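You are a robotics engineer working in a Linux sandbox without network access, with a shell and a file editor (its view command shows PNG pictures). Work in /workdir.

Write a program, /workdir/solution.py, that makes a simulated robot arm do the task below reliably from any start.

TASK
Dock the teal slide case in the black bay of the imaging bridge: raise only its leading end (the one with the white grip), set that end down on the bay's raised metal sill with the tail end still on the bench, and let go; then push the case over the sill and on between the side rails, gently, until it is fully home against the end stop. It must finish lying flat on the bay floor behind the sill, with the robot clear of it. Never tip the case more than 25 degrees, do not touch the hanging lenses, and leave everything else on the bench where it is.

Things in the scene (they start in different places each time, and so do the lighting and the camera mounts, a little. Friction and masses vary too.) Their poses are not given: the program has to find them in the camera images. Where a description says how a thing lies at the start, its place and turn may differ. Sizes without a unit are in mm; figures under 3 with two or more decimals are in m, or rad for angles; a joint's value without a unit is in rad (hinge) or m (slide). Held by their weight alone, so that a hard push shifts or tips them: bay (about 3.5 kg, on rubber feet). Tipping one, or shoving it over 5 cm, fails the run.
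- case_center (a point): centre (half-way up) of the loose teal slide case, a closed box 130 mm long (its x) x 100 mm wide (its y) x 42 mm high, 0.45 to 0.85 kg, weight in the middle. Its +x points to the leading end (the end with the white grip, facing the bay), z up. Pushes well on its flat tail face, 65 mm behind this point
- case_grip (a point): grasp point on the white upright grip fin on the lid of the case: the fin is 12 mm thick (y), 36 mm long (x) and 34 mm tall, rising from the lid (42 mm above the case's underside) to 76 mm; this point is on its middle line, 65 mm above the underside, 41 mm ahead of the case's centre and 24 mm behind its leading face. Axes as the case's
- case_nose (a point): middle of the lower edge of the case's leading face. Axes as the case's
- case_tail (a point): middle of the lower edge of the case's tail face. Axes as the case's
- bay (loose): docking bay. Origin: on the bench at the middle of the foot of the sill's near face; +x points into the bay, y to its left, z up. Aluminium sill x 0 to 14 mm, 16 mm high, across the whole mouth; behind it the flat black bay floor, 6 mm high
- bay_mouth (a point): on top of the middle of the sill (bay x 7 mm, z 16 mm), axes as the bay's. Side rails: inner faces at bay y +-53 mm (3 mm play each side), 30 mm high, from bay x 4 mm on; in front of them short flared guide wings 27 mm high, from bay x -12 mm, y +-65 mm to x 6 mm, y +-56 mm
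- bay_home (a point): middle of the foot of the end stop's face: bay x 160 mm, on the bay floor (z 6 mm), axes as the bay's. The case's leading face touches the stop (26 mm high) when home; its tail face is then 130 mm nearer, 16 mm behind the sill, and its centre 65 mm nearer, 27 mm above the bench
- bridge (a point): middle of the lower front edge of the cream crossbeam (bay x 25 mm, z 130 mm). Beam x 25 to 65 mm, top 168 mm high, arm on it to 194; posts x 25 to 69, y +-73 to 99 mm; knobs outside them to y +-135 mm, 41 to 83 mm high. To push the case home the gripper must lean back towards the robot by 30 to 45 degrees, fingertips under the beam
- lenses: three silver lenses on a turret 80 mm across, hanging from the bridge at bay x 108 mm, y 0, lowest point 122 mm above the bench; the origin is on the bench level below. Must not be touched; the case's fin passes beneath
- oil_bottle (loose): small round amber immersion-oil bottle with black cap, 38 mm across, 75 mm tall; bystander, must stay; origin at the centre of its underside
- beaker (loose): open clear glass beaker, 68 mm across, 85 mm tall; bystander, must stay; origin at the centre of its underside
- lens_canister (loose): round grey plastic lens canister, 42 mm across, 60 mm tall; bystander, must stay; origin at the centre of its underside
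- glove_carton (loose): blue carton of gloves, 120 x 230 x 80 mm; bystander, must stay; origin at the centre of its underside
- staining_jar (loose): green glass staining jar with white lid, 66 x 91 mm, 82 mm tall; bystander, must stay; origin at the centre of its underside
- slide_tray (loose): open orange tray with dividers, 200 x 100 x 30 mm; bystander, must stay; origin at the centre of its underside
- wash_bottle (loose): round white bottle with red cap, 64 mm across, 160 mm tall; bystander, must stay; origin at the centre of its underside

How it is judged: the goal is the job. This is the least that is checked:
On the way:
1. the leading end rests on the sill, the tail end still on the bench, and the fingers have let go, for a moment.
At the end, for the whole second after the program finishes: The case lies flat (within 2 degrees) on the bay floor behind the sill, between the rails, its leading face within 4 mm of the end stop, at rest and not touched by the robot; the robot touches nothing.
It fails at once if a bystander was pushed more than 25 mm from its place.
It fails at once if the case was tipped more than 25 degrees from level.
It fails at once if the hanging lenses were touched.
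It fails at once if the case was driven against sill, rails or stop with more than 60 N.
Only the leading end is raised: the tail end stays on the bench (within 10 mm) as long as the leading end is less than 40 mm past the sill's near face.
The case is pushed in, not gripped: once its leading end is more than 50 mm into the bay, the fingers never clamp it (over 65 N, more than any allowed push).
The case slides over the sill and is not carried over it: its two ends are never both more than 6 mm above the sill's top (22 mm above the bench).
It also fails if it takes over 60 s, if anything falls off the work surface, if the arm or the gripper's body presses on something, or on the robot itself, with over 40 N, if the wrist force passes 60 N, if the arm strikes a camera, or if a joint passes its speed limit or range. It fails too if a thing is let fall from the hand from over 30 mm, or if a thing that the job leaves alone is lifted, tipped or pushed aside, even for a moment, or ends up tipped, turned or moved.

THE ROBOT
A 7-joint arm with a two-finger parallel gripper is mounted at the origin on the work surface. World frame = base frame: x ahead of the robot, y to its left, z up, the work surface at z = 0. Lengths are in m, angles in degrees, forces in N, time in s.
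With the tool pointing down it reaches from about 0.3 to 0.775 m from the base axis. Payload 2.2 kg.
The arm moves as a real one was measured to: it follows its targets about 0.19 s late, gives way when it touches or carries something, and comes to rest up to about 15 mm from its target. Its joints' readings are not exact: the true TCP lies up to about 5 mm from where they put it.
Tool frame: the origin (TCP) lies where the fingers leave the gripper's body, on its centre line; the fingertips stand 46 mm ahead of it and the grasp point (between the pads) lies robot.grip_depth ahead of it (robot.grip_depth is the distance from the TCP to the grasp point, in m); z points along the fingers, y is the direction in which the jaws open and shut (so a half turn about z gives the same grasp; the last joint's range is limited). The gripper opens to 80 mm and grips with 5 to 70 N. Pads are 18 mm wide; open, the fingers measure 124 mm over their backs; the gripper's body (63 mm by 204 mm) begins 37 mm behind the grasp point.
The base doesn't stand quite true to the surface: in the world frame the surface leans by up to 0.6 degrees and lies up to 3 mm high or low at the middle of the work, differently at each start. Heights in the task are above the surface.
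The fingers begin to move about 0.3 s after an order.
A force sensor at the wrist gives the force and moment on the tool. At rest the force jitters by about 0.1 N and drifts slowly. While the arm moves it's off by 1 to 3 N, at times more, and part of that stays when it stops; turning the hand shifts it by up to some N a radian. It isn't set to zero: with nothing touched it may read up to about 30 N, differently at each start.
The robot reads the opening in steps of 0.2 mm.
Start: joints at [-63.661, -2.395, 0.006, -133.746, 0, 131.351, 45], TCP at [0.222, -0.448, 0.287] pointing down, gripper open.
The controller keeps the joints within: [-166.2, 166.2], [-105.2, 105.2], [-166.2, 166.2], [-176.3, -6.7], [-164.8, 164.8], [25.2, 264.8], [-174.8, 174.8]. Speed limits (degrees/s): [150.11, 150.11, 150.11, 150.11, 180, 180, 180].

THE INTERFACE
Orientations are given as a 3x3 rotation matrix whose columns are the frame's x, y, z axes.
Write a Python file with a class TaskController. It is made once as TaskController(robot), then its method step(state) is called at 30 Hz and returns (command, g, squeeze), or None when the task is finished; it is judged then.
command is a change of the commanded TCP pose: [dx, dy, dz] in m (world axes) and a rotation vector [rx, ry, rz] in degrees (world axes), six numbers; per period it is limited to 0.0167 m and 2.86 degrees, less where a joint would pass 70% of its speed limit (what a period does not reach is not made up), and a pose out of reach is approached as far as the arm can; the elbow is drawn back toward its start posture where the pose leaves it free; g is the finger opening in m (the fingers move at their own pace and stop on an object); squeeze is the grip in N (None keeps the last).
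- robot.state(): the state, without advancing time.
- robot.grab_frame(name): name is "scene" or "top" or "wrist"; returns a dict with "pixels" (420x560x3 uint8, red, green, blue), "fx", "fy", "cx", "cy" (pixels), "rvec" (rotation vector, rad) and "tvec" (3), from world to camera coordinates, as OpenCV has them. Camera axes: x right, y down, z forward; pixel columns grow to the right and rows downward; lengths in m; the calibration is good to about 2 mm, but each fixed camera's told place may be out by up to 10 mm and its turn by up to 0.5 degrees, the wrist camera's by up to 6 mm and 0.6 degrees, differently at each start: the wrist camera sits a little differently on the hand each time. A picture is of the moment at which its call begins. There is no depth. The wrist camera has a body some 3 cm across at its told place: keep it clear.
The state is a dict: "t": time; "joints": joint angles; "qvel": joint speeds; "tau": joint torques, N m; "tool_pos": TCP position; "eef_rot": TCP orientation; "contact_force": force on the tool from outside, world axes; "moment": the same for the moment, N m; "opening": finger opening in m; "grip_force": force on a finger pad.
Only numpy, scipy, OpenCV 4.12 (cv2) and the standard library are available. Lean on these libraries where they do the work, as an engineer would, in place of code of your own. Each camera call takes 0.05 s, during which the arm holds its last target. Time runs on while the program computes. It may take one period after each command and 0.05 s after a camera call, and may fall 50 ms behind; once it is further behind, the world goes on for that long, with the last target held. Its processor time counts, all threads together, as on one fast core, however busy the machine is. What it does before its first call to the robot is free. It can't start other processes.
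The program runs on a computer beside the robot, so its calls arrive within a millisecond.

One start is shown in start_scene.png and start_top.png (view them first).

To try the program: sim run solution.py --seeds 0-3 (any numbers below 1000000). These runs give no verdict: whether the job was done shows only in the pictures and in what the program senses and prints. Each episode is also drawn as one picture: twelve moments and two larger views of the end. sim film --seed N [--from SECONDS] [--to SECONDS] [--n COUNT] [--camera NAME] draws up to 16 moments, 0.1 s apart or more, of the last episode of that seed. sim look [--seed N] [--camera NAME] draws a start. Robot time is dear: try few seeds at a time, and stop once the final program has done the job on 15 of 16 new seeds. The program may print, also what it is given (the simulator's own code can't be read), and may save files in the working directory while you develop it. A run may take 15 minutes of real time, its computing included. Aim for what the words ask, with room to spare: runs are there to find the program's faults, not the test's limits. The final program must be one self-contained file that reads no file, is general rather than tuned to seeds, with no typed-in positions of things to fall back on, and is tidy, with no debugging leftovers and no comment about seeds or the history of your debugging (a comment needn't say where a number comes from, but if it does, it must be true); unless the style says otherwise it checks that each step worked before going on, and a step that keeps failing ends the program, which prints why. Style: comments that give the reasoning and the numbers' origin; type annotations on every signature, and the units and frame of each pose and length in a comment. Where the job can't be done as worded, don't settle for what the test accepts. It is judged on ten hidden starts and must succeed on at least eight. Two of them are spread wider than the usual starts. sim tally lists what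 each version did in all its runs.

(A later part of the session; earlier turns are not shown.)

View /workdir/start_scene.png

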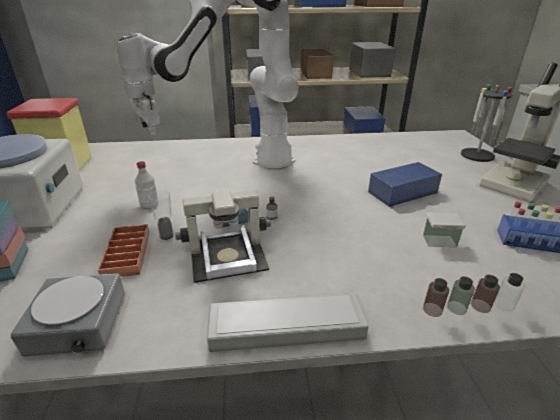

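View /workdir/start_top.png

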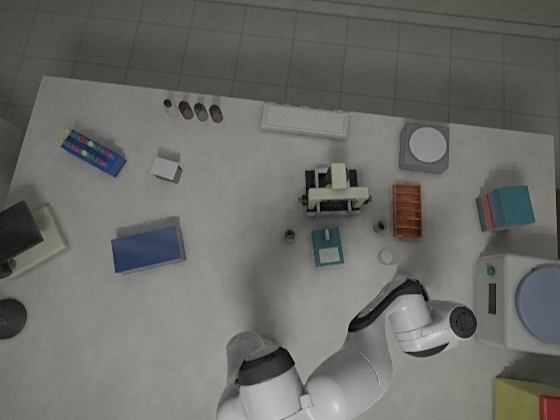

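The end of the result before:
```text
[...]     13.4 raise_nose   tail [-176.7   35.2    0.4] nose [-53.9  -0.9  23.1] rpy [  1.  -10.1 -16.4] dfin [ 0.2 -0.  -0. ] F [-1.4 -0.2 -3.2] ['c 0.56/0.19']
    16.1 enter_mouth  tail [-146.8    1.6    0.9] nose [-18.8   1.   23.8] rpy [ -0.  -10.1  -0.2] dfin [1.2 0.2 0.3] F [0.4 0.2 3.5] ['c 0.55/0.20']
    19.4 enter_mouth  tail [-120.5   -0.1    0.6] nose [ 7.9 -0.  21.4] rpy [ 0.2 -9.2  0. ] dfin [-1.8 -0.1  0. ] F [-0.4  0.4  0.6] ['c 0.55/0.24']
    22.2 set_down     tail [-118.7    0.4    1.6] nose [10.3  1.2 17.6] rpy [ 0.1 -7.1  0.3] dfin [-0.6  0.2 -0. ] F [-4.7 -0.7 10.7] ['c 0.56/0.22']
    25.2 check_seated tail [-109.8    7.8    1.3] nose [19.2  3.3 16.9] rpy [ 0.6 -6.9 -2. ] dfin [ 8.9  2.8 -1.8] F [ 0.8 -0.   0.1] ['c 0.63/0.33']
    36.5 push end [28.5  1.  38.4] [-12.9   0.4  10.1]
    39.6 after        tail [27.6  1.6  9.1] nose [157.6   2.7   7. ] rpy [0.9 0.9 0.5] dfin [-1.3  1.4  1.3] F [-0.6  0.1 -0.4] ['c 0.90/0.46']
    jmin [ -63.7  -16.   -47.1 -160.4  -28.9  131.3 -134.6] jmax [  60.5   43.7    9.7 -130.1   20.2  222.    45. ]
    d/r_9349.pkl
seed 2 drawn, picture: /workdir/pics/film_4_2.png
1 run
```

View /workdir/pics/film_4_2.png

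```bash
cd /workdir; cat > a3.py <<'E'
exec(open('vis.py').read());exec(open('dbg.py').read())
import sys
np.set_printoptions(precision=1)
F,L,bay,mount,S=pickle.load(open(sys.argv[1],'rb'))
a,b,k=float(sys.argv[2]),float(sys.argv[3]),int(sys.argv[4])
for st,ph,h,t,f in L[::k]:
    if a<st['t']<b: print('%.1f'%st['t'],ph[:6],1e3*transform(relative(bay,h),(-PAD_HALF,0,PAD_HALF)),'e',1e3*(h-t)[:3,3]@bay[:3,:3],np.degrees(turn_between(t,h))@bay[:3,:3],'F',(st['contact_force']-L[230][0]['contact_force'])@bay[:3,:3],'%.1f'%(st['opening']*1e3),st['joints'][[0,2,4]])
E
python3 a3.py d/r_9349.pkl 10.5 38 6
cat > a4.py <<'E'
exec(open('vis.py').read());exec(open('dbg.py').read())
import sys
F,L,bay,mount,S=pickle.load(open(sys.argv[1],'rb'))
C={i:c for i,_,_,c in S};I=[]
for i,(n,st,f) in enumerate(F):
    if i<2: continue
    v=View(f);cam=v.camera@mount;im=f['pixels'][...,::-1].copy()
    def dr(T,m,col):
        for p in v.project(m.points,relative(T,cam)): cv2.circle(im,tuple(np.round(p).astype(int).clip(-9999,9999).tolist()),0,col)
    dr(bay,bay_edges(),(0,255,0))
    if i in C: dr(C[i],case_edges(relative(C[i],cam)[:3,3]),(0,0,255))
    cv2.putText(im,'%.1f'%st['t'],(5,20),0,.6,(0,255,255));I.append(im)
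I=I[-9:]
while len(I)%3:I.append(I[0]*0)
cv2.imwrite('m.png',np.vstack([np.hstack(I[i:i+3]) for i in range(0,len(I),3)]))
E
python3 a4.py d/r_9349.pkl
```

View /workdir/m.png

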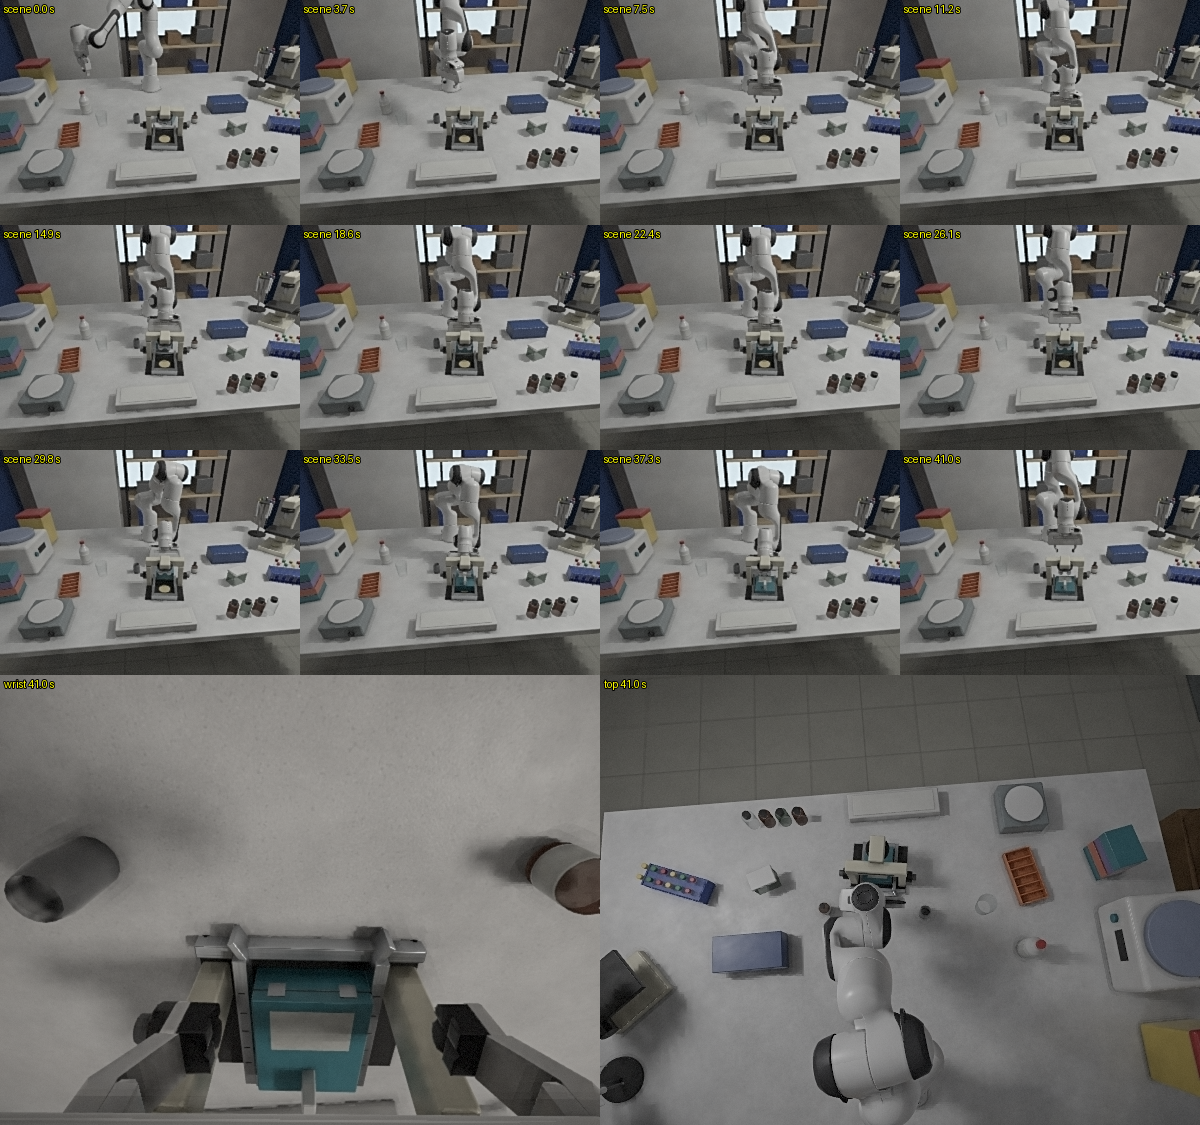

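```text
10.6 grip_f [-65.8   1.5  58. ] e [0.4 0.1 0.1] [ 0.  -0.1  0. ] F [ 0.2 -0.  -0.2] 25.0 [ 11.6  -6.4 -14.1]
10.8 grip_f [-66.3   1.2  58. ] e [-0.1 -0.2  0.2] [ 0. -0. -0.] F [ 1.2  0.1 -1.2] 11.9 [ 11.8  -6.6 -13.8]
11.1 raise_ [-66.3   1.2  58. ] e [-0.2 -0.2  0.2] [ 0.  -0.  -0.1] F [ 1.4  0.2 -1.8] 11.9 [ 12.   -6.7 -13.6]
11.2 raise_ [-66.6   1.1  58.1] e [ 0.3 -0.5 -0.8] [-0.   0.4  0.1] F [ 1.1  0.5 -2.2] 11.9 [ 12.7  -7.4 -13.6]
11.4 raise_ [-67.2   1.3  59.2] e [ 1.4 -0.7 -2.4] [0.1 0.9 0.3] F [ 0.7  0.4 -0.4] 11.9 [ 15.3  -9.8 -13.6]
11.7 raise_ [-69.4   2.1  63.4] e [ 1.4 -0.6 -2. ] [0.  0.8 0.2] F [ 0.6  0.6 -1.1] 11.9 [ 20.1 -14.4 -15.7]
11.8 raise_ [-72.7   2.7  68.7] e [ 0.6 -0.5 -1. ] [-0.1  0.5  0.1] F [ 1.1  0.5 -1.1] 11.9 [ 27.  -21.1 -18.7]
12.1 raise_ [-76.4   3.5  73.8] e [-0.8 -0.3  0.2] [-0.2  0.2 -0. ] F [ 1.3  0.4 -3.6] 11.9 [ 34.4 -28.2 -20.6]
12.2 raise_ [-82.2   3.3  77. ] e [-4.8 -0.9  0.6] [-0.3  0.5 -0. ] F [ 0.7  0.1 -6.2] 11.9 [ 40.3 -33.6 -20.9]
12.4 raise_ [-84.9   3.9  78.1] e [-7.  -0.4  0.6] [-0.4  0.4  0.3] F [ 0.3  0.  -5.8] 11.9 [ 42.9 -35.9 -20.9]
12.7 raise_ [-84.1   4.   78.2] e [-6.2 -0.3  0.7] [-0.2  0.2  0.2] F [ 0.2 -0.1 -5.5] 11.9 [ 43.  -36.  -20.7]
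12.8 raise_ [-83.2   3.   78.2] e [-5.2 -1.3  0.6] [ 0.1 -0.  -0.5] F [-0.1  0.3 -5.2] 11.9 [ 43.  -36.  -19.9]
13.1 raise_ [-81.7   2.5  78.3] e [-3.8 -1.7  0.7] [ 0.1 -0.1 -0.6] F [ 0.3  0.1 -5.6] 11.9 [ 43.  -35.9 -18.8]
13.2 raise_ [-79.8   4.3  78.2] e [-1.8 -0.   0.7] [ 0.1 -0.2 -0.3] F [-0.2  0.3 -4.6] 11.9 [ 42.9 -35.5 -17.8]
13.4 enter_ [-78.1   5.1  78.2] e [-0.2  0.8  0.6] [ 0.1 -0.2 -0.1] F [-0.4 -0.1 -4.6] 11.9 [ 42.5 -35.  -16.9]
13.7 enter_ [-77.3   5.3  78. ] e [0.3 1.  0.5] [ 0.2 -0.2  0. ] F [-0.   0.1 -4.6] 11.9 [ 42.2 -34.6 -16. ]
13.9 enter_ [-74.8   6.2  77.6] e [-1.4  2.6  0. ] [ 0.1  0.1 -0.6] F [ 0.1  0.9 -3.7] 11.9 [ 40.5 -33.1 -15.9]
14.1 enter_ [-68.    5.2  77.4] e [-2.1  2.9 -0.2] [ 0.3  0.2 -1.4] F [ 0.5  0.7 -3.5] 11.9 [ 36.1 -29.5 -15.9]
14.3 enter_ [-59.2   1.9  77.5] e [-1.6  0.8 -0.3] [ 0.4  0.3 -1.7] F [ 0.3  1.3 -3.7] 11.9 [ 29.8 -24.6 -16.1]
14.5 enter_ [-51.3  -1.4  77.9] e [-0.7 -1.6 -0. ] [ 0.4  0.3 -1.3] F [ 0.4  0.1 -4.2] 11.9 [ 23.6 -19.9 -17. ]
14.7 enter_ [-46.2  -3.1  78.1] e [ 0.9 -3.   0.2] [ 0.3  0.2 -0.4] F [ 0.6  0.3 -3.6] 11.9 [ 20.  -17.  -17.4]
14.9 enter_ [-45.1  -1.7  78.5] e [ 1.9 -1.8  0.5] [0.1 0.1 0.7] F [ 0.4  0.3 -3.4] 11.9 [ 19.6 -16.6 -17.4]
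15.1 enter_ [-45.   -0.9  78.7] e [ 2.  -1.1  0.7] [0.1 0.  1. ] F [ 0.2 -0.  -3.1] 11.9 [ 19.7 -16.6 -17.2]
15.3 enter_ [-45.    0.2  78.5] e [2.1 0.1 0.5] [0.1 0.  0.9] F [ 0.2 -0.5 -2.6] 11.9 [ 20.2 -16.7 -16. ]
15.5 enter_ [-44.8   1.3  78.5] e [2.2 1.2 0.5] [ 0.1 -0.1  0.5] F [-0.1 -0.3 -1.8] 11.9 [ 21.2 -17.3 -14.7]
15.7 enter_ [-44.6   1.8  78.5] e [2.4 1.8 0.5] [ 0.  -0.1  0.2] F [-0.1 -0.5 -1.6] 11.9 [ 22.1 -17.9 -13.6]
15.9 enter_ [-44.7   1.4  78.4] e [2.3 1.4 0.4] [ 0.  -0.1  0. ] F [ 0.1  0.  -1.5] 11.9 [ 22.5 -18.1 -12.6]
16.1 enter_ [-44.9   0.9  78.4] e [2.2 1.  0.3] [ 0.  -0.1 -0.1] F [ 0.2  0.1 -1.2] 11.9 [ 22.7 -18.2 -11.7]
16.4 enter_ [-45.    0.6  78.3] e [2.  0.7 0.3] [ 0.  -0.1 -0.2] F [ 0.8  0.5 -1.2] 11.9 [ 22.8 -18.2 -10.9]
16.6 enter_ [-45.    0.3  78.3] e [0.3 0.5 0.3] [ 0.  -0.  -0.2] F [ 0.5  1.1 -1.9] 11.9 [ 22.9 -18.2 -10.3]
16.8 enter_ [-44.7  -0.3  78.4] e [-2.6 -0.2  0.5] [-0.  -0.  -0.1] F [ 0.1  0.8 -2.1] 11.9 [ 22.9 -18.1  -9.7]
16.9 enter_ [-44.4  -0.   78.5] e [-6.7  0.1  0.6] [-0.1 -0.  -0. ] F [-0.1  0.3 -2.2] 11.9 [ 22.9 -18.   -9.1]
17.1 enter_ [-41.3   0.4  78.3] e [-8.5  0.5  0.5] [-0.  -0.1  0.3] F [-1.4  0.3 -1.9] 11.9 [ 22.2 -17.3  -8.5]
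17.4 enter_ [-32.9  -0.3  79. ] e [-5.  -0.1  1.2] [ 0.2 -0.5  0.3] F [-0.9  0.9 -1.4] 11.9 [ 20.9 -16.3  -8.1]
17.6 enter_ [-24.2  -0.8  79.2] e [-0.9 -0.7  1.4] [ 0.3 -0.8  0.2] F [-0.6  0.3 -0.4] 11.9 [ 19.7 -15.4  -7.6]
17.8 enter_ [-18.8  -0.6  78.8] e [ 1.  -0.4  1.2] [ 0.1 -0.6  0.1] F [-0.8 -0.1 -0.8] 11.9 [ 19.1 -14.8  -7.2]
17.9 enter_ [-16.2  -0.2  77.8] e [1.3 0.  0.3] [ 0.  -0.3  0. ] F [-0.8 -0.2 -0.6] 11.9 [ 18.9 -14.5  -6.9]
18.1 enter_ [-15.5  -0.2  77. ] e [ 1.6  0.  -0.6] [-0.  -0.1  0. ] F [-0.3  0.  -0.7] 11.9 [ 18.8 -14.4  -6.6]
18.4 enter_ [-15.4  -0.2  76.9] e [ 1.7  0.  -0.6] [-0.  -0.1 -0. ] F [-0.1  0.  -0.4] 11.9 [ 18.8 -14.4  -6.4]
18.6 enter_ [-15.4  -0.3  76.9] e [ 1.7 -0.  -0.7] [-0.  -0.1 -0. ] F [-0.4  0.3 -0.4] 11.9 [ 18.8 -14.4  -6.2]
18.8 enter_ [-15.4  -0.3  76.9] e [ 1.7 -0.1 -0.7] [-0. -0. -0.] F [-0.2  0.  -0.4] 11.9 [ 18.8 -14.3  -6.1]
18.9 enter_ [-15.4  -0.3  76.9] e [ 1.7 -0.1 -0.7] [-0. -0. -0.] F [-0.2  0.4 -0.5] 11.9 [ 18.8 -14.3  -5.9]
19.1 enter_ [-15.4  -0.4  76.8] e [ 1.7 -0.1 -0.7] [ 0. -0. -0.] F [-0.3  0.3 -0.4] 11.9 [ 18.8 -14.3  -5.8]
19.4 enter_ [-15.4  -0.4  76.8] e [ 1.7 -0.1 -0.7] [ 0. -0. -0.] F [-0.3  0.3 -0.5] 11.9 [ 18.8 -14.3  -5.7]
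19.6 set_do [-15.4  -0.4  76.8] e [ 1.7 -0.2 -0.7] [ 0. -0. -0.] F [-0.3  0.6 -0.6] 11.9 [ 18.8 -14.3  -5.6]
19.8 set_do [-15.5  -0.5  76.7] e [ 1.3 -0.3 -0.4] [ 0.  -0.2 -0. ] F [0.6 0.3 0.1] 11.9 [ 18.8 -14.3  -5.5]
20.0 set_do [-15.4  -0.5  76.5] e [ 0.2 -0.3  0.6] [ 0.  -0.5 -0.1] F [ 1.5 -0.2 -0. ] 11.9 [ 18.8 -14.2  -5.2]
20.2 set_do [-15.5   0.1  75.2] e [-1.3  0.3  1.2] [-0.1 -0.4 -0. ] F [ 1.1  0.2 -1.2] 11.9 [ 18.3 -13.6  -4.9]
20.4 set_do [-15.5   0.1  73.7] e [-2.7  0.3  1.6] [-0.1 -0.2  0. ] F [-1.5 -0.4  1.6] 11.9 [ 17.2 -12.5  -4.7]
20.6 set_do [-14.    0.4  73.6] e [-2.5  0.6  3.1] [ 0.1 -0.4  0.2] F [-2.2 -0.1  2. ] 11.9 [ 16.1 -11.5  -4.5]
20.8 set_do [-12.7   0.5  73.8] e [-1.8  0.7  4. ] [ 0.1 -0.3  0.2] F [-2.3 -0.2  2.2] 11.9 [ 15.5 -10.9  -4.4]
21.0 set_do [-12.2   0.5  73.8] e [-1.3  0.7  4.1] [ 0.1 -0.1  0.1] F [-2.5 -0.   2.6] 11.9 [ 15.3 -10.7  -4.4]
21.2 set_do [-11.5   0.5  73.9] e [-0.7  0.7  4.1] [ 0.1 -0.1  0.1] F [-3.2 -0.1  3.9] 11.9 [ 15.2 -10.7  -4.4]
21.4 set_do [-10.8   0.6  73.9] e [0.1 0.7 4.1] [ 0.1 -0.2  0.1] F [-3.3 -0.1  5. ] 11.9 [ 15.2 -10.7  -4.4]
21.6 set_do [-10.5   0.6  73.9] e [0.4 0.7 4.1] [ 0.1 -0.2  0.1] F [-3.8 -0.1  6.6] 11.9 [ 15.2 -10.7  -4.4]
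21.8 set_do [-10.4   0.6  73.8] e [0.5 0.7 4.1] [ 0.1 -0.2  0.1] F [-4.1 -0.2  7.8] 11.9 [ 15.2 -10.7  -4.4]
22.0 set_do [-10.4   0.5  73.8] e [0.5 0.7 4. ] [ 0.1 -0.2  0.1] F [-4.5 -0.2  9.2] 11.9 [ 15.2 -10.7  -4.4]
22.2 set_do [-10.4   0.5  73.7] e [0.5 0.7 4. ] [ 0.1 -0.2  0.1] F [-5.  -0.2 10.3] 11.9 [ 15.2 -10.7  -4.4]
22.4 set_do [-10.4   0.5  73.7] e [0.4 0.7 4. ] [ 0.1 -0.2  0.1] F [-5.3 -0.1 11.6] 11.9 [ 15.2 -10.7  -4.4]
22.6 set_do [-11.6  -0.7  69. ] e [-0.7 -0.5 -0.7] [-0.1  0.3  0.1] F [ 0.1 -0.   0.9] 18.0 [ 15.2 -10.7  -4.4]
22.9 set_do [-10.1  -5.5  62.5] e [ 0.9 -5.2 -7.1] [-0.4  0.7 -0.3] F [-6.5 -5.8  9.8] 37.4 [ 14.8 -10.7  -4.4]
23.1 set_do [-9.4 -8.6 62.7] e [ 1.6 -8.2 -6.9] [-0.4  0.6 -0.6] F [-5.6 -5.9 10.4] 43.8 [ 14.5 -10.8  -4.4]
23.2 check_ [-9.3 -8.6 62.8] e [ 1.7 -8.2 -6.8] [-0.4  0.6 -0.6] F [-5.1 -6.1  8.5] 44.0 [ 14.5 -10.8  -4.4]
23.4 check_ [-9.5 -5.6 63.4] e [  4.2  -5.3 -10.3] [-0.3  0.2 -0.4] F [ 0.7 -0.9  0.5] 44.0 [ 14.5 -10.5  -4.4]
23.6 check_ [-13.2   8.1  70.8] e [ 12.4   8.1 -20.6] [-0.1 -0.7  0.4] F [ 1.2  0.8 -0.9] 44.0 [14.9 -9.6 -4.4]
23.9 check_ [-25.1  10.8  97.2] e [ 16.8  10.9 -17.8] [-0.3 -0.9  0.1] F [ 1.4 -0.1  0.1] 44.0 [14.9 -9.1 -4.4]
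24.1 check_ [-45.4   7.2 132.6] e [11.4  7.3 -3.9] [-0.3 -0.7 -0.1] F [ 0.6 -0.6  0.3] 44.0 [14.7 -8.9 -4. ]
24.2 check_ [-64.9   1.7 156.4] e [-0.3  1.7  8.8] [ 0.1 -0.3 -0.1] F [ 0.2 -0.3  0.7] 44.0 [13.9 -8.4 -3.4]
24.4 check_ [-74.4  -2.  158.5] e [-9.6 -2.  10.6] [0.2 0.2 0. ] F [ 0.4 -0.1 -0.3] 44.0 [13.2 -7.9 -3.1]
24.6 check_ [-77.2  -2.7 154.6] e [-12.3  -2.7   6.9] [0.1 0.7 0.1] F [ 0.8 -0.3  0.2] 44.0 [12.7 -7.4 -3.1]
24.9 check_ [-77.5  -2.5 150.5] e [-12.6  -2.6   2.8] [-0.   1.1  0.1] F [ 0.1  0.  -0. ] 44.0 [12.3 -6.9 -3.1]
25.1 check_ [-72.5  -1.5 148.6] e [-7.6 -1.5  0.9] [-0.1  0.9  0.1] F [ 0.1  0.1 -0.6] 44.0 [12.  -6.6 -3.1]
25.3 dock [-65.9  -0.3 147.1] e [-1.  -0.3 -0.7] [-0.   0.4  0.1] F [ 0.3  0.3 -0.6] 44.0 [11.6 -6.2 -3.1]
25.5 dock [-62.8   0.6 146.4] e [3.7 0.4 0.5] [0.2 0.3 0.2] F [-0.1  0.1  0.7] 44.0 [11.5 -6.1 -3.1]
25.7 dock [-63.8   1.8 139.1] e [14.1  0.2  6. ] [0.  0.8 0.4] F [0.7 0.2 1.4] 34.8 [11.7 -6.6 -7.4]
25.9 dock [-79.9  -3.7 119.6] e [15.7 -7.2  6.4] [-0.7  2.1 -0.1] F [ 0.5 -0.7 -0.6] 24.2 [ 20.7 -18.1 -23. ]
26.1 dock [-100.5   -0.6  102.7] e [13.9 -6.2 10.6] [ 0.2  5.2 -0.4] F [ 0.8 -1.1  1. ] 24.0 [ 39.4 -36.9 -28.9]
26.3 dock [-123.4   15.6   86.4] e [5.1 8.2 9.9] [1.7 5.1 0.1] F [-0.8  0.2 -0.4] 24.0 [ 54.7 -46.8 -21. ]
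26.5 dock [-134.1   18.2   72.6] e [-1.3 10.4  0.5] [ 0.8  1.9 -0.1] F [-0.7  0.7 -0.4] 24.0 [ 60.2 -47.  -12.2]
26.7 dock [-133.     9.3   65.7] e [-1.   1.6  0.6] [-0.5 -0.5 -0.3] F [ 0.3  0.1 -0.4] 24.0 [ 59.9 -45.6  -8.2]
26.9 dock [-134.1    4.7   55.8] e [-3.5 -3.   4.8] [-0.6 -0.8 -0.2] F [ 0.2 -0.3 -0. ] 24.0 [ 56.7 -42.2  -6.3]
27.1 dock [-131.5    4.    42. ] e [-2.4 -3.8  6.7] [-0.4 -0.4 -0.1] F [ 0.3  0.5 -0.3] 24.0 [ 52.2 -37.9  -5.1]
27.3 dock [-128.     5.    27.6] e [ 0.  -2.8  3.9] [-0.2 -0.1 -0.1] F [ 0.5  0.1 -0.2] 24.0 [ 48.4 -33.9  -3.7]
27.5 dock [-126.2    6.5   18.3] e [ 1.6 -1.3 -2.7] [-0.1 -0.   0. ] F [ 0.7 -0.1 -0.4] 24.0 [ 45.9 -31.1  -2.1]
27.7 dock [-125.7    7.6   15.7] e [ 2.  -0.2 -5.4] [-0.1 -0.1  0.1] F [0.4 0.  0.1] 24.0 [ 44.4 -29.2  -0.5]
27.9 dock [-126.1    7.3   14.1] e [ 1.6 -0.5 -6.9] [-0.3 -0.2  0.2] F [ 0.3 -0.1  0. ] 24.0 [ 43.2 -27.7   0.9]
28.1 dock [-125.6    8.    15.2] e [ 2.1  0.1 -5.9] [-0.2 -0.3  0.2] F [ 0.3  0.1 -0. ] 24.0 [ 42.  -26.4   2. ]
28.3 dock [-123.5    9.4   18.8] e [ 4.2  1.6 -2.3] [ 0.1 -0.6  0.2] F [ 0.3 -0.1 -0. ] 24.0 [ 40.8 -25.1   3. ]
28.5 dock [-123.3    9.6   21.4] e [4.4 1.7 0.2] [ 0.3 -0.7  0.2] F [ 0.7  0.1 -0. ] 24.0 [ 39.7 -24.    3.8]
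28.7 dock [-125.6    8.7   22.2] e [2.2 0.9 1. ] [ 0.3 -0.6  0.1] F [ 0.9 -0.3  0.1] 24.0 [ 38.7 -23.    4.7]
28.9 push [-127.4    8.2   22.2] e [0.3 0.3 1.1] [ 0.2 -0.4  0.1] F [0.3 0.1 0.2] 24.0 [ 37.9 -22.    5.4]
29.1 push [-126.8    6.4   22.5] e [-4.1  0.   1.4] [ 0.2 -0.3  0.1] F [ 0.8 -0.1 -0. ] 24.0 [ 36.9 -21.3   5.7]
29.3 push [-124.4    3.4   22.6] e [-6.6 -1.9  1.6] [ 0.1 -0.1  0. ] F [ 0.1 -0.4 -0.3] 24.0 [ 35.6 -20.7   5.7]
29.5 push [-118.7    2.4   22.3] e [-5.9 -1.8  1.3] [ 0.   0.1 -0. ] F [-1.5 -0.2  1.7] 24.0 [ 34.3 -20.    5.8]
29.7 push [-113.     2.1   22.2] e [-5.2 -1.3  1.3] [ 0.   0.2 -0.1] F [-1.9 -0.2  1.5] 24.0 [ 33.3 -19.4   5.9]
29.9 push [-105.9    2.3   22.3] e [-3.2 -0.6  1.4] [ 0.   0.1 -0.1] F [-2.5 -0.8  0.8] 24.0 [ 32.2 -18.8   6. ]
30.1 push [-99.5   2.3  22.4] e [-1.7  0.   1.4] [ 0.1  0.1 -0.1] F [-1.9 -0.7  0.5] 24.0 [ 31.2 -18.3   6. ]
30.3 push [-94.1   2.1  22.4] e [-1.4  0.2  1.5] [ 0.1  0.2 -0.1] F [-1.9 -0.2  0.6] 24.0 [ 30.3 -17.7   6.1]
30.5 push [-89.4   1.7  22.5] e [-1.6  0.2  1.5] [ 0.1  0.2 -0.1] F [-2.3 -0.7  0.5] 24.0 [ 29.4 -17.2   6.2]
30.7 push [-84.8   1.3  22.5] e [-2.   0.1  1.6] [ 0.1  0.2 -0.1] F [-2.8 -0.8  0.1] 24.0 [ 28.6 -16.8   6.3]
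30.9 push [-80.    0.9  22.5] e [-2.3 -0.1  1.6] [ 0.1  0.2 -0.1] F [-2.5 -1.1  0.4] 24.0 [ 27.9 -16.4   6.3]
31.1 push [-74.8   0.4  22.6] e [-2.  -0.5  0.8] [ 0.   0.2 -0.1] F [-2.6 -1.  -0.2] 24.0 [ 27.2 -16.    6.5]
31.3 push [-69.8  -0.1  23.2] e [-2.  -0.8 -1.9] [-0.1  0.4 -0.1] F [-2.6 -1.2 -0.3] 24.0 [ 26.8 -15.8   6.8]
31.5 push [-64.3  -0.1  25.8] e [-1.5 -0.7 -2.6] [-0.1  0.3 -0.1] F [-3.1 -1.2  0.4] 24.0 [ 26.5 -15.7   7.2]
31.7 push [-58.   -0.1  29.1] e [-0.2 -0.5 -2.7] [-0.1  0.2 -0.1] F [-3.3 -1.1  1.8] 24.0 [ 26.3 -15.7   7.5]
31.9 push [-51.5   0.2  32.5] e [ 1.3 -0.1 -2.6] [-0.2 -0.  -0. ] F [-2.6 -0.4  1.9] 24.0 [ 26.1 -15.7   7.8]
32.1 push [-43.6   3.1  36.8] e [ 4.2  2.7 -0.3] [ 0.1 -0.3  0.2] F [-0.5 -0.2 -0.7] 24.0 [ 25.8 -15.5   8. ]
32.3 push [-40.3   2.8  38.2] e [2.5 2.5 1.2] [ 0.1 -0.1  0.2] F [-0.1  0.4 -0.6] 24.0 [ 25.3 -15.2   8.1]
32.5 push [-38.2   1.6  38.9] e [-0.5  1.4  2. ] [0.1 0.3 0.1] F [-0.9 -0.1 -0.6] 24.0 [ 24.9 -15.    8.3]
32.7 push [-35.    0.7  39.3] e [-2.2  0.5  2.5] [0.1 0.6 0. ] F [-0.8  0.1 -0.5] 24.0 [ 24.6 -14.8   8.5]
32.9 push [-30.    0.2  38.2] e [-2.2  0.1  1.4] [ 0.   0.8 -0.1] F [-0.8  0.2 -0.5] 24.0 [ 24.3 -14.7   8.7]
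33.1 push [-24.    0.1  37.3] e [-1.2  0.   0.5] [-0.1  0.9 -0.1] F [-1.   0.2 -0.5] 24.0 [ 24.  -14.6   8.9]
33.3 push [-18.6   0.   36.6] e [-0.8 -0.  -0.3] [-0.   0.6 -0.1] F [-0.5  0.  -0.4] 24.0 [ 23.6 -14.4   9.1]
33.5 push [-13.7  -0.   36. ] e [-0.9 -0.1 -0.9] [-0.   0.4 -0. ] F [-0.9  0.1  0. ] 24.0 [ 23.3 -14.3   9.2]
33.7 push [-8.9 -0.1 35.7] e [-1.1 -0.1 -1.3] [-0.   0.2 -0. ] F [-0.9 -0.1 -0.4] 24.0 [ 23.  -14.1   9.3]
33.9 push [-4.  -0.1 35.4] e [-1.3 -0.1 -1.5] [-0.   0.2 -0. ] F [-0.9 -0.2 -1. ] 24.0 [ 22.8 -14.    9.5]
34.1 push [ 1.   0.  35.7] e [-1.2 -0.  -1.3] [-0.   0.1  0. ] F [-0.2  0.5 -0.8] 24.0 [ 22.5 -13.9   9.6]
34.3 push [ 6.3  0.  37. ] e [-0.9 -0.  -0.1] [ 0.  -0.4  0.1] F [-0.2  0.2 -0.8] 24.0 [ 22.1 -13.8   9.6]
34.5 push [11.4 -0.1 38.3] e [-0.9 -0.1  1.2] [ 0.1 -0.9  0.1] F [-0.5  0.1 -1.2] 24.0 [ 21.8 -13.7   9.6]
34.7 push [16.3 -0.2 39.6] e [-0.7 -0.2  2.3] [ 0.1 -1.2  0.1] F [-1.   0.1 -1. ] 24.0 [ 21.4 -13.6   9.6]
34.9 push [20.3 -0.1 39.4] e [-0.4 -0.2  2.2] [ 0.1 -0.9  0.1] F [-1.4 -0.3  0.2] 24.0 [ 21.2 -13.5   9.6]
35.1 push [23.8  0.  39.2] e [0.5 0.  2.1] [ 0.  -0.6  0. ] F [-1.2 -0.1  1. ] 24.0 [ 20.9 -13.4   9.6]
35.3 push [26.1  0.2 39.1] e [0.9 0.2 2. ] [ 0.  -0.4 -0. ] F [-1.3  0.2  1.4] 24.0 [ 20.8 -13.3   9.6]
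35.5 push [27.1  0.2 38.9] e [0.4 0.2 1.8] [ 0.  -0.2 -0. ] F [-2.4  0.   2.7] 24.0 [ 20.6 -13.2   9.6]
35.7 push [27.2  0.3 38.8] e [-0.9  0.3  1.7] [ 0.  -0.2  0. ] F [-3.2 -0.1  3.6] 24.0 [ 20.5 -13.1   9.6]
35.9 push [27.8  0.9 38.7] e [-1.8  0.9  1.6] [ 0.1 -0.1  0.1] F [-4.1  0.3  4.5] 24.0 [ 20.4 -13.    9.6]
36.1 push [28.   1.1 38.6] e [-2.9  1.   1.5] [ 0.1 -0.1  0.1] F [-6.2  0.4  6.1] 24.0 [ 20.4 -12.9   9.6]
36.3 push [28.3  1.  38.5] e [-4.1  1.   1.5] [ 0.1 -0.1  0.1] F [-8.9  0.3  7.8] 24.0 [ 20.3 -12.9   9.6]
36.5 push [28.4  1.  38.4] e [-5.3  1.   1.4] [ 0.1 -0.   0.1] F [-12.    0.4  10.1] 24.0 [ 20.3 -12.9   9.6]
36.7 after [28.5  1.  38.4] e [ 0.2  0.  -0. ] [0. 0. 0.] F [-13.2   0.1  11.5] 24.0 [ 20.3 -12.8   9.6]
36.9 after [28.4  1.1 38.3] e [ 5.5  0.1 -0.1] [0. 0. 0.] F [-11.8  -0.2  10.8] 24.0 [ 20.3 -12.8   9.6]
37.1 after [27.7  1.1 37.8] e [12.2  0.1 -0.6] [-0.   0.1 -0. ] F [-2.5  0.1  3.5] 24.0 [ 20.3 -12.8   9.7]
37.3 after [24.9 -0.2 32.7] e [12.6 -1.1 -6.3] [-0.2  0.6 -0.1] F [ 0.8 -0.1 -0.2] 24.0 [ 20.2 -12.6   9.8]
37.5 after [16.3 -1.9 31.2] e [ 17.1  -2.9 -17.1] [-0.2  0.8 -0.3] F [ 1.3 -0.1 -0.7] 24.0 [ 20.2 -12.3  10.2]
37.7 after [-4.1 -2.3 42.5] e [ 16.1  -3.2 -19.6] [-0.2  0.3 -0.3] F [ 0.3 -0.6 -0.4] 24.0 [ 21.1 -12.2  11.2]
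37.9 after [-27.7   2.2  63.4] e [ 7.5  1.2 -9.3] [ 0.1  0.2 -0.1] F [-0.3  0.2  1.2] 24.0 [ 22.9 -12.2  12.8]
```

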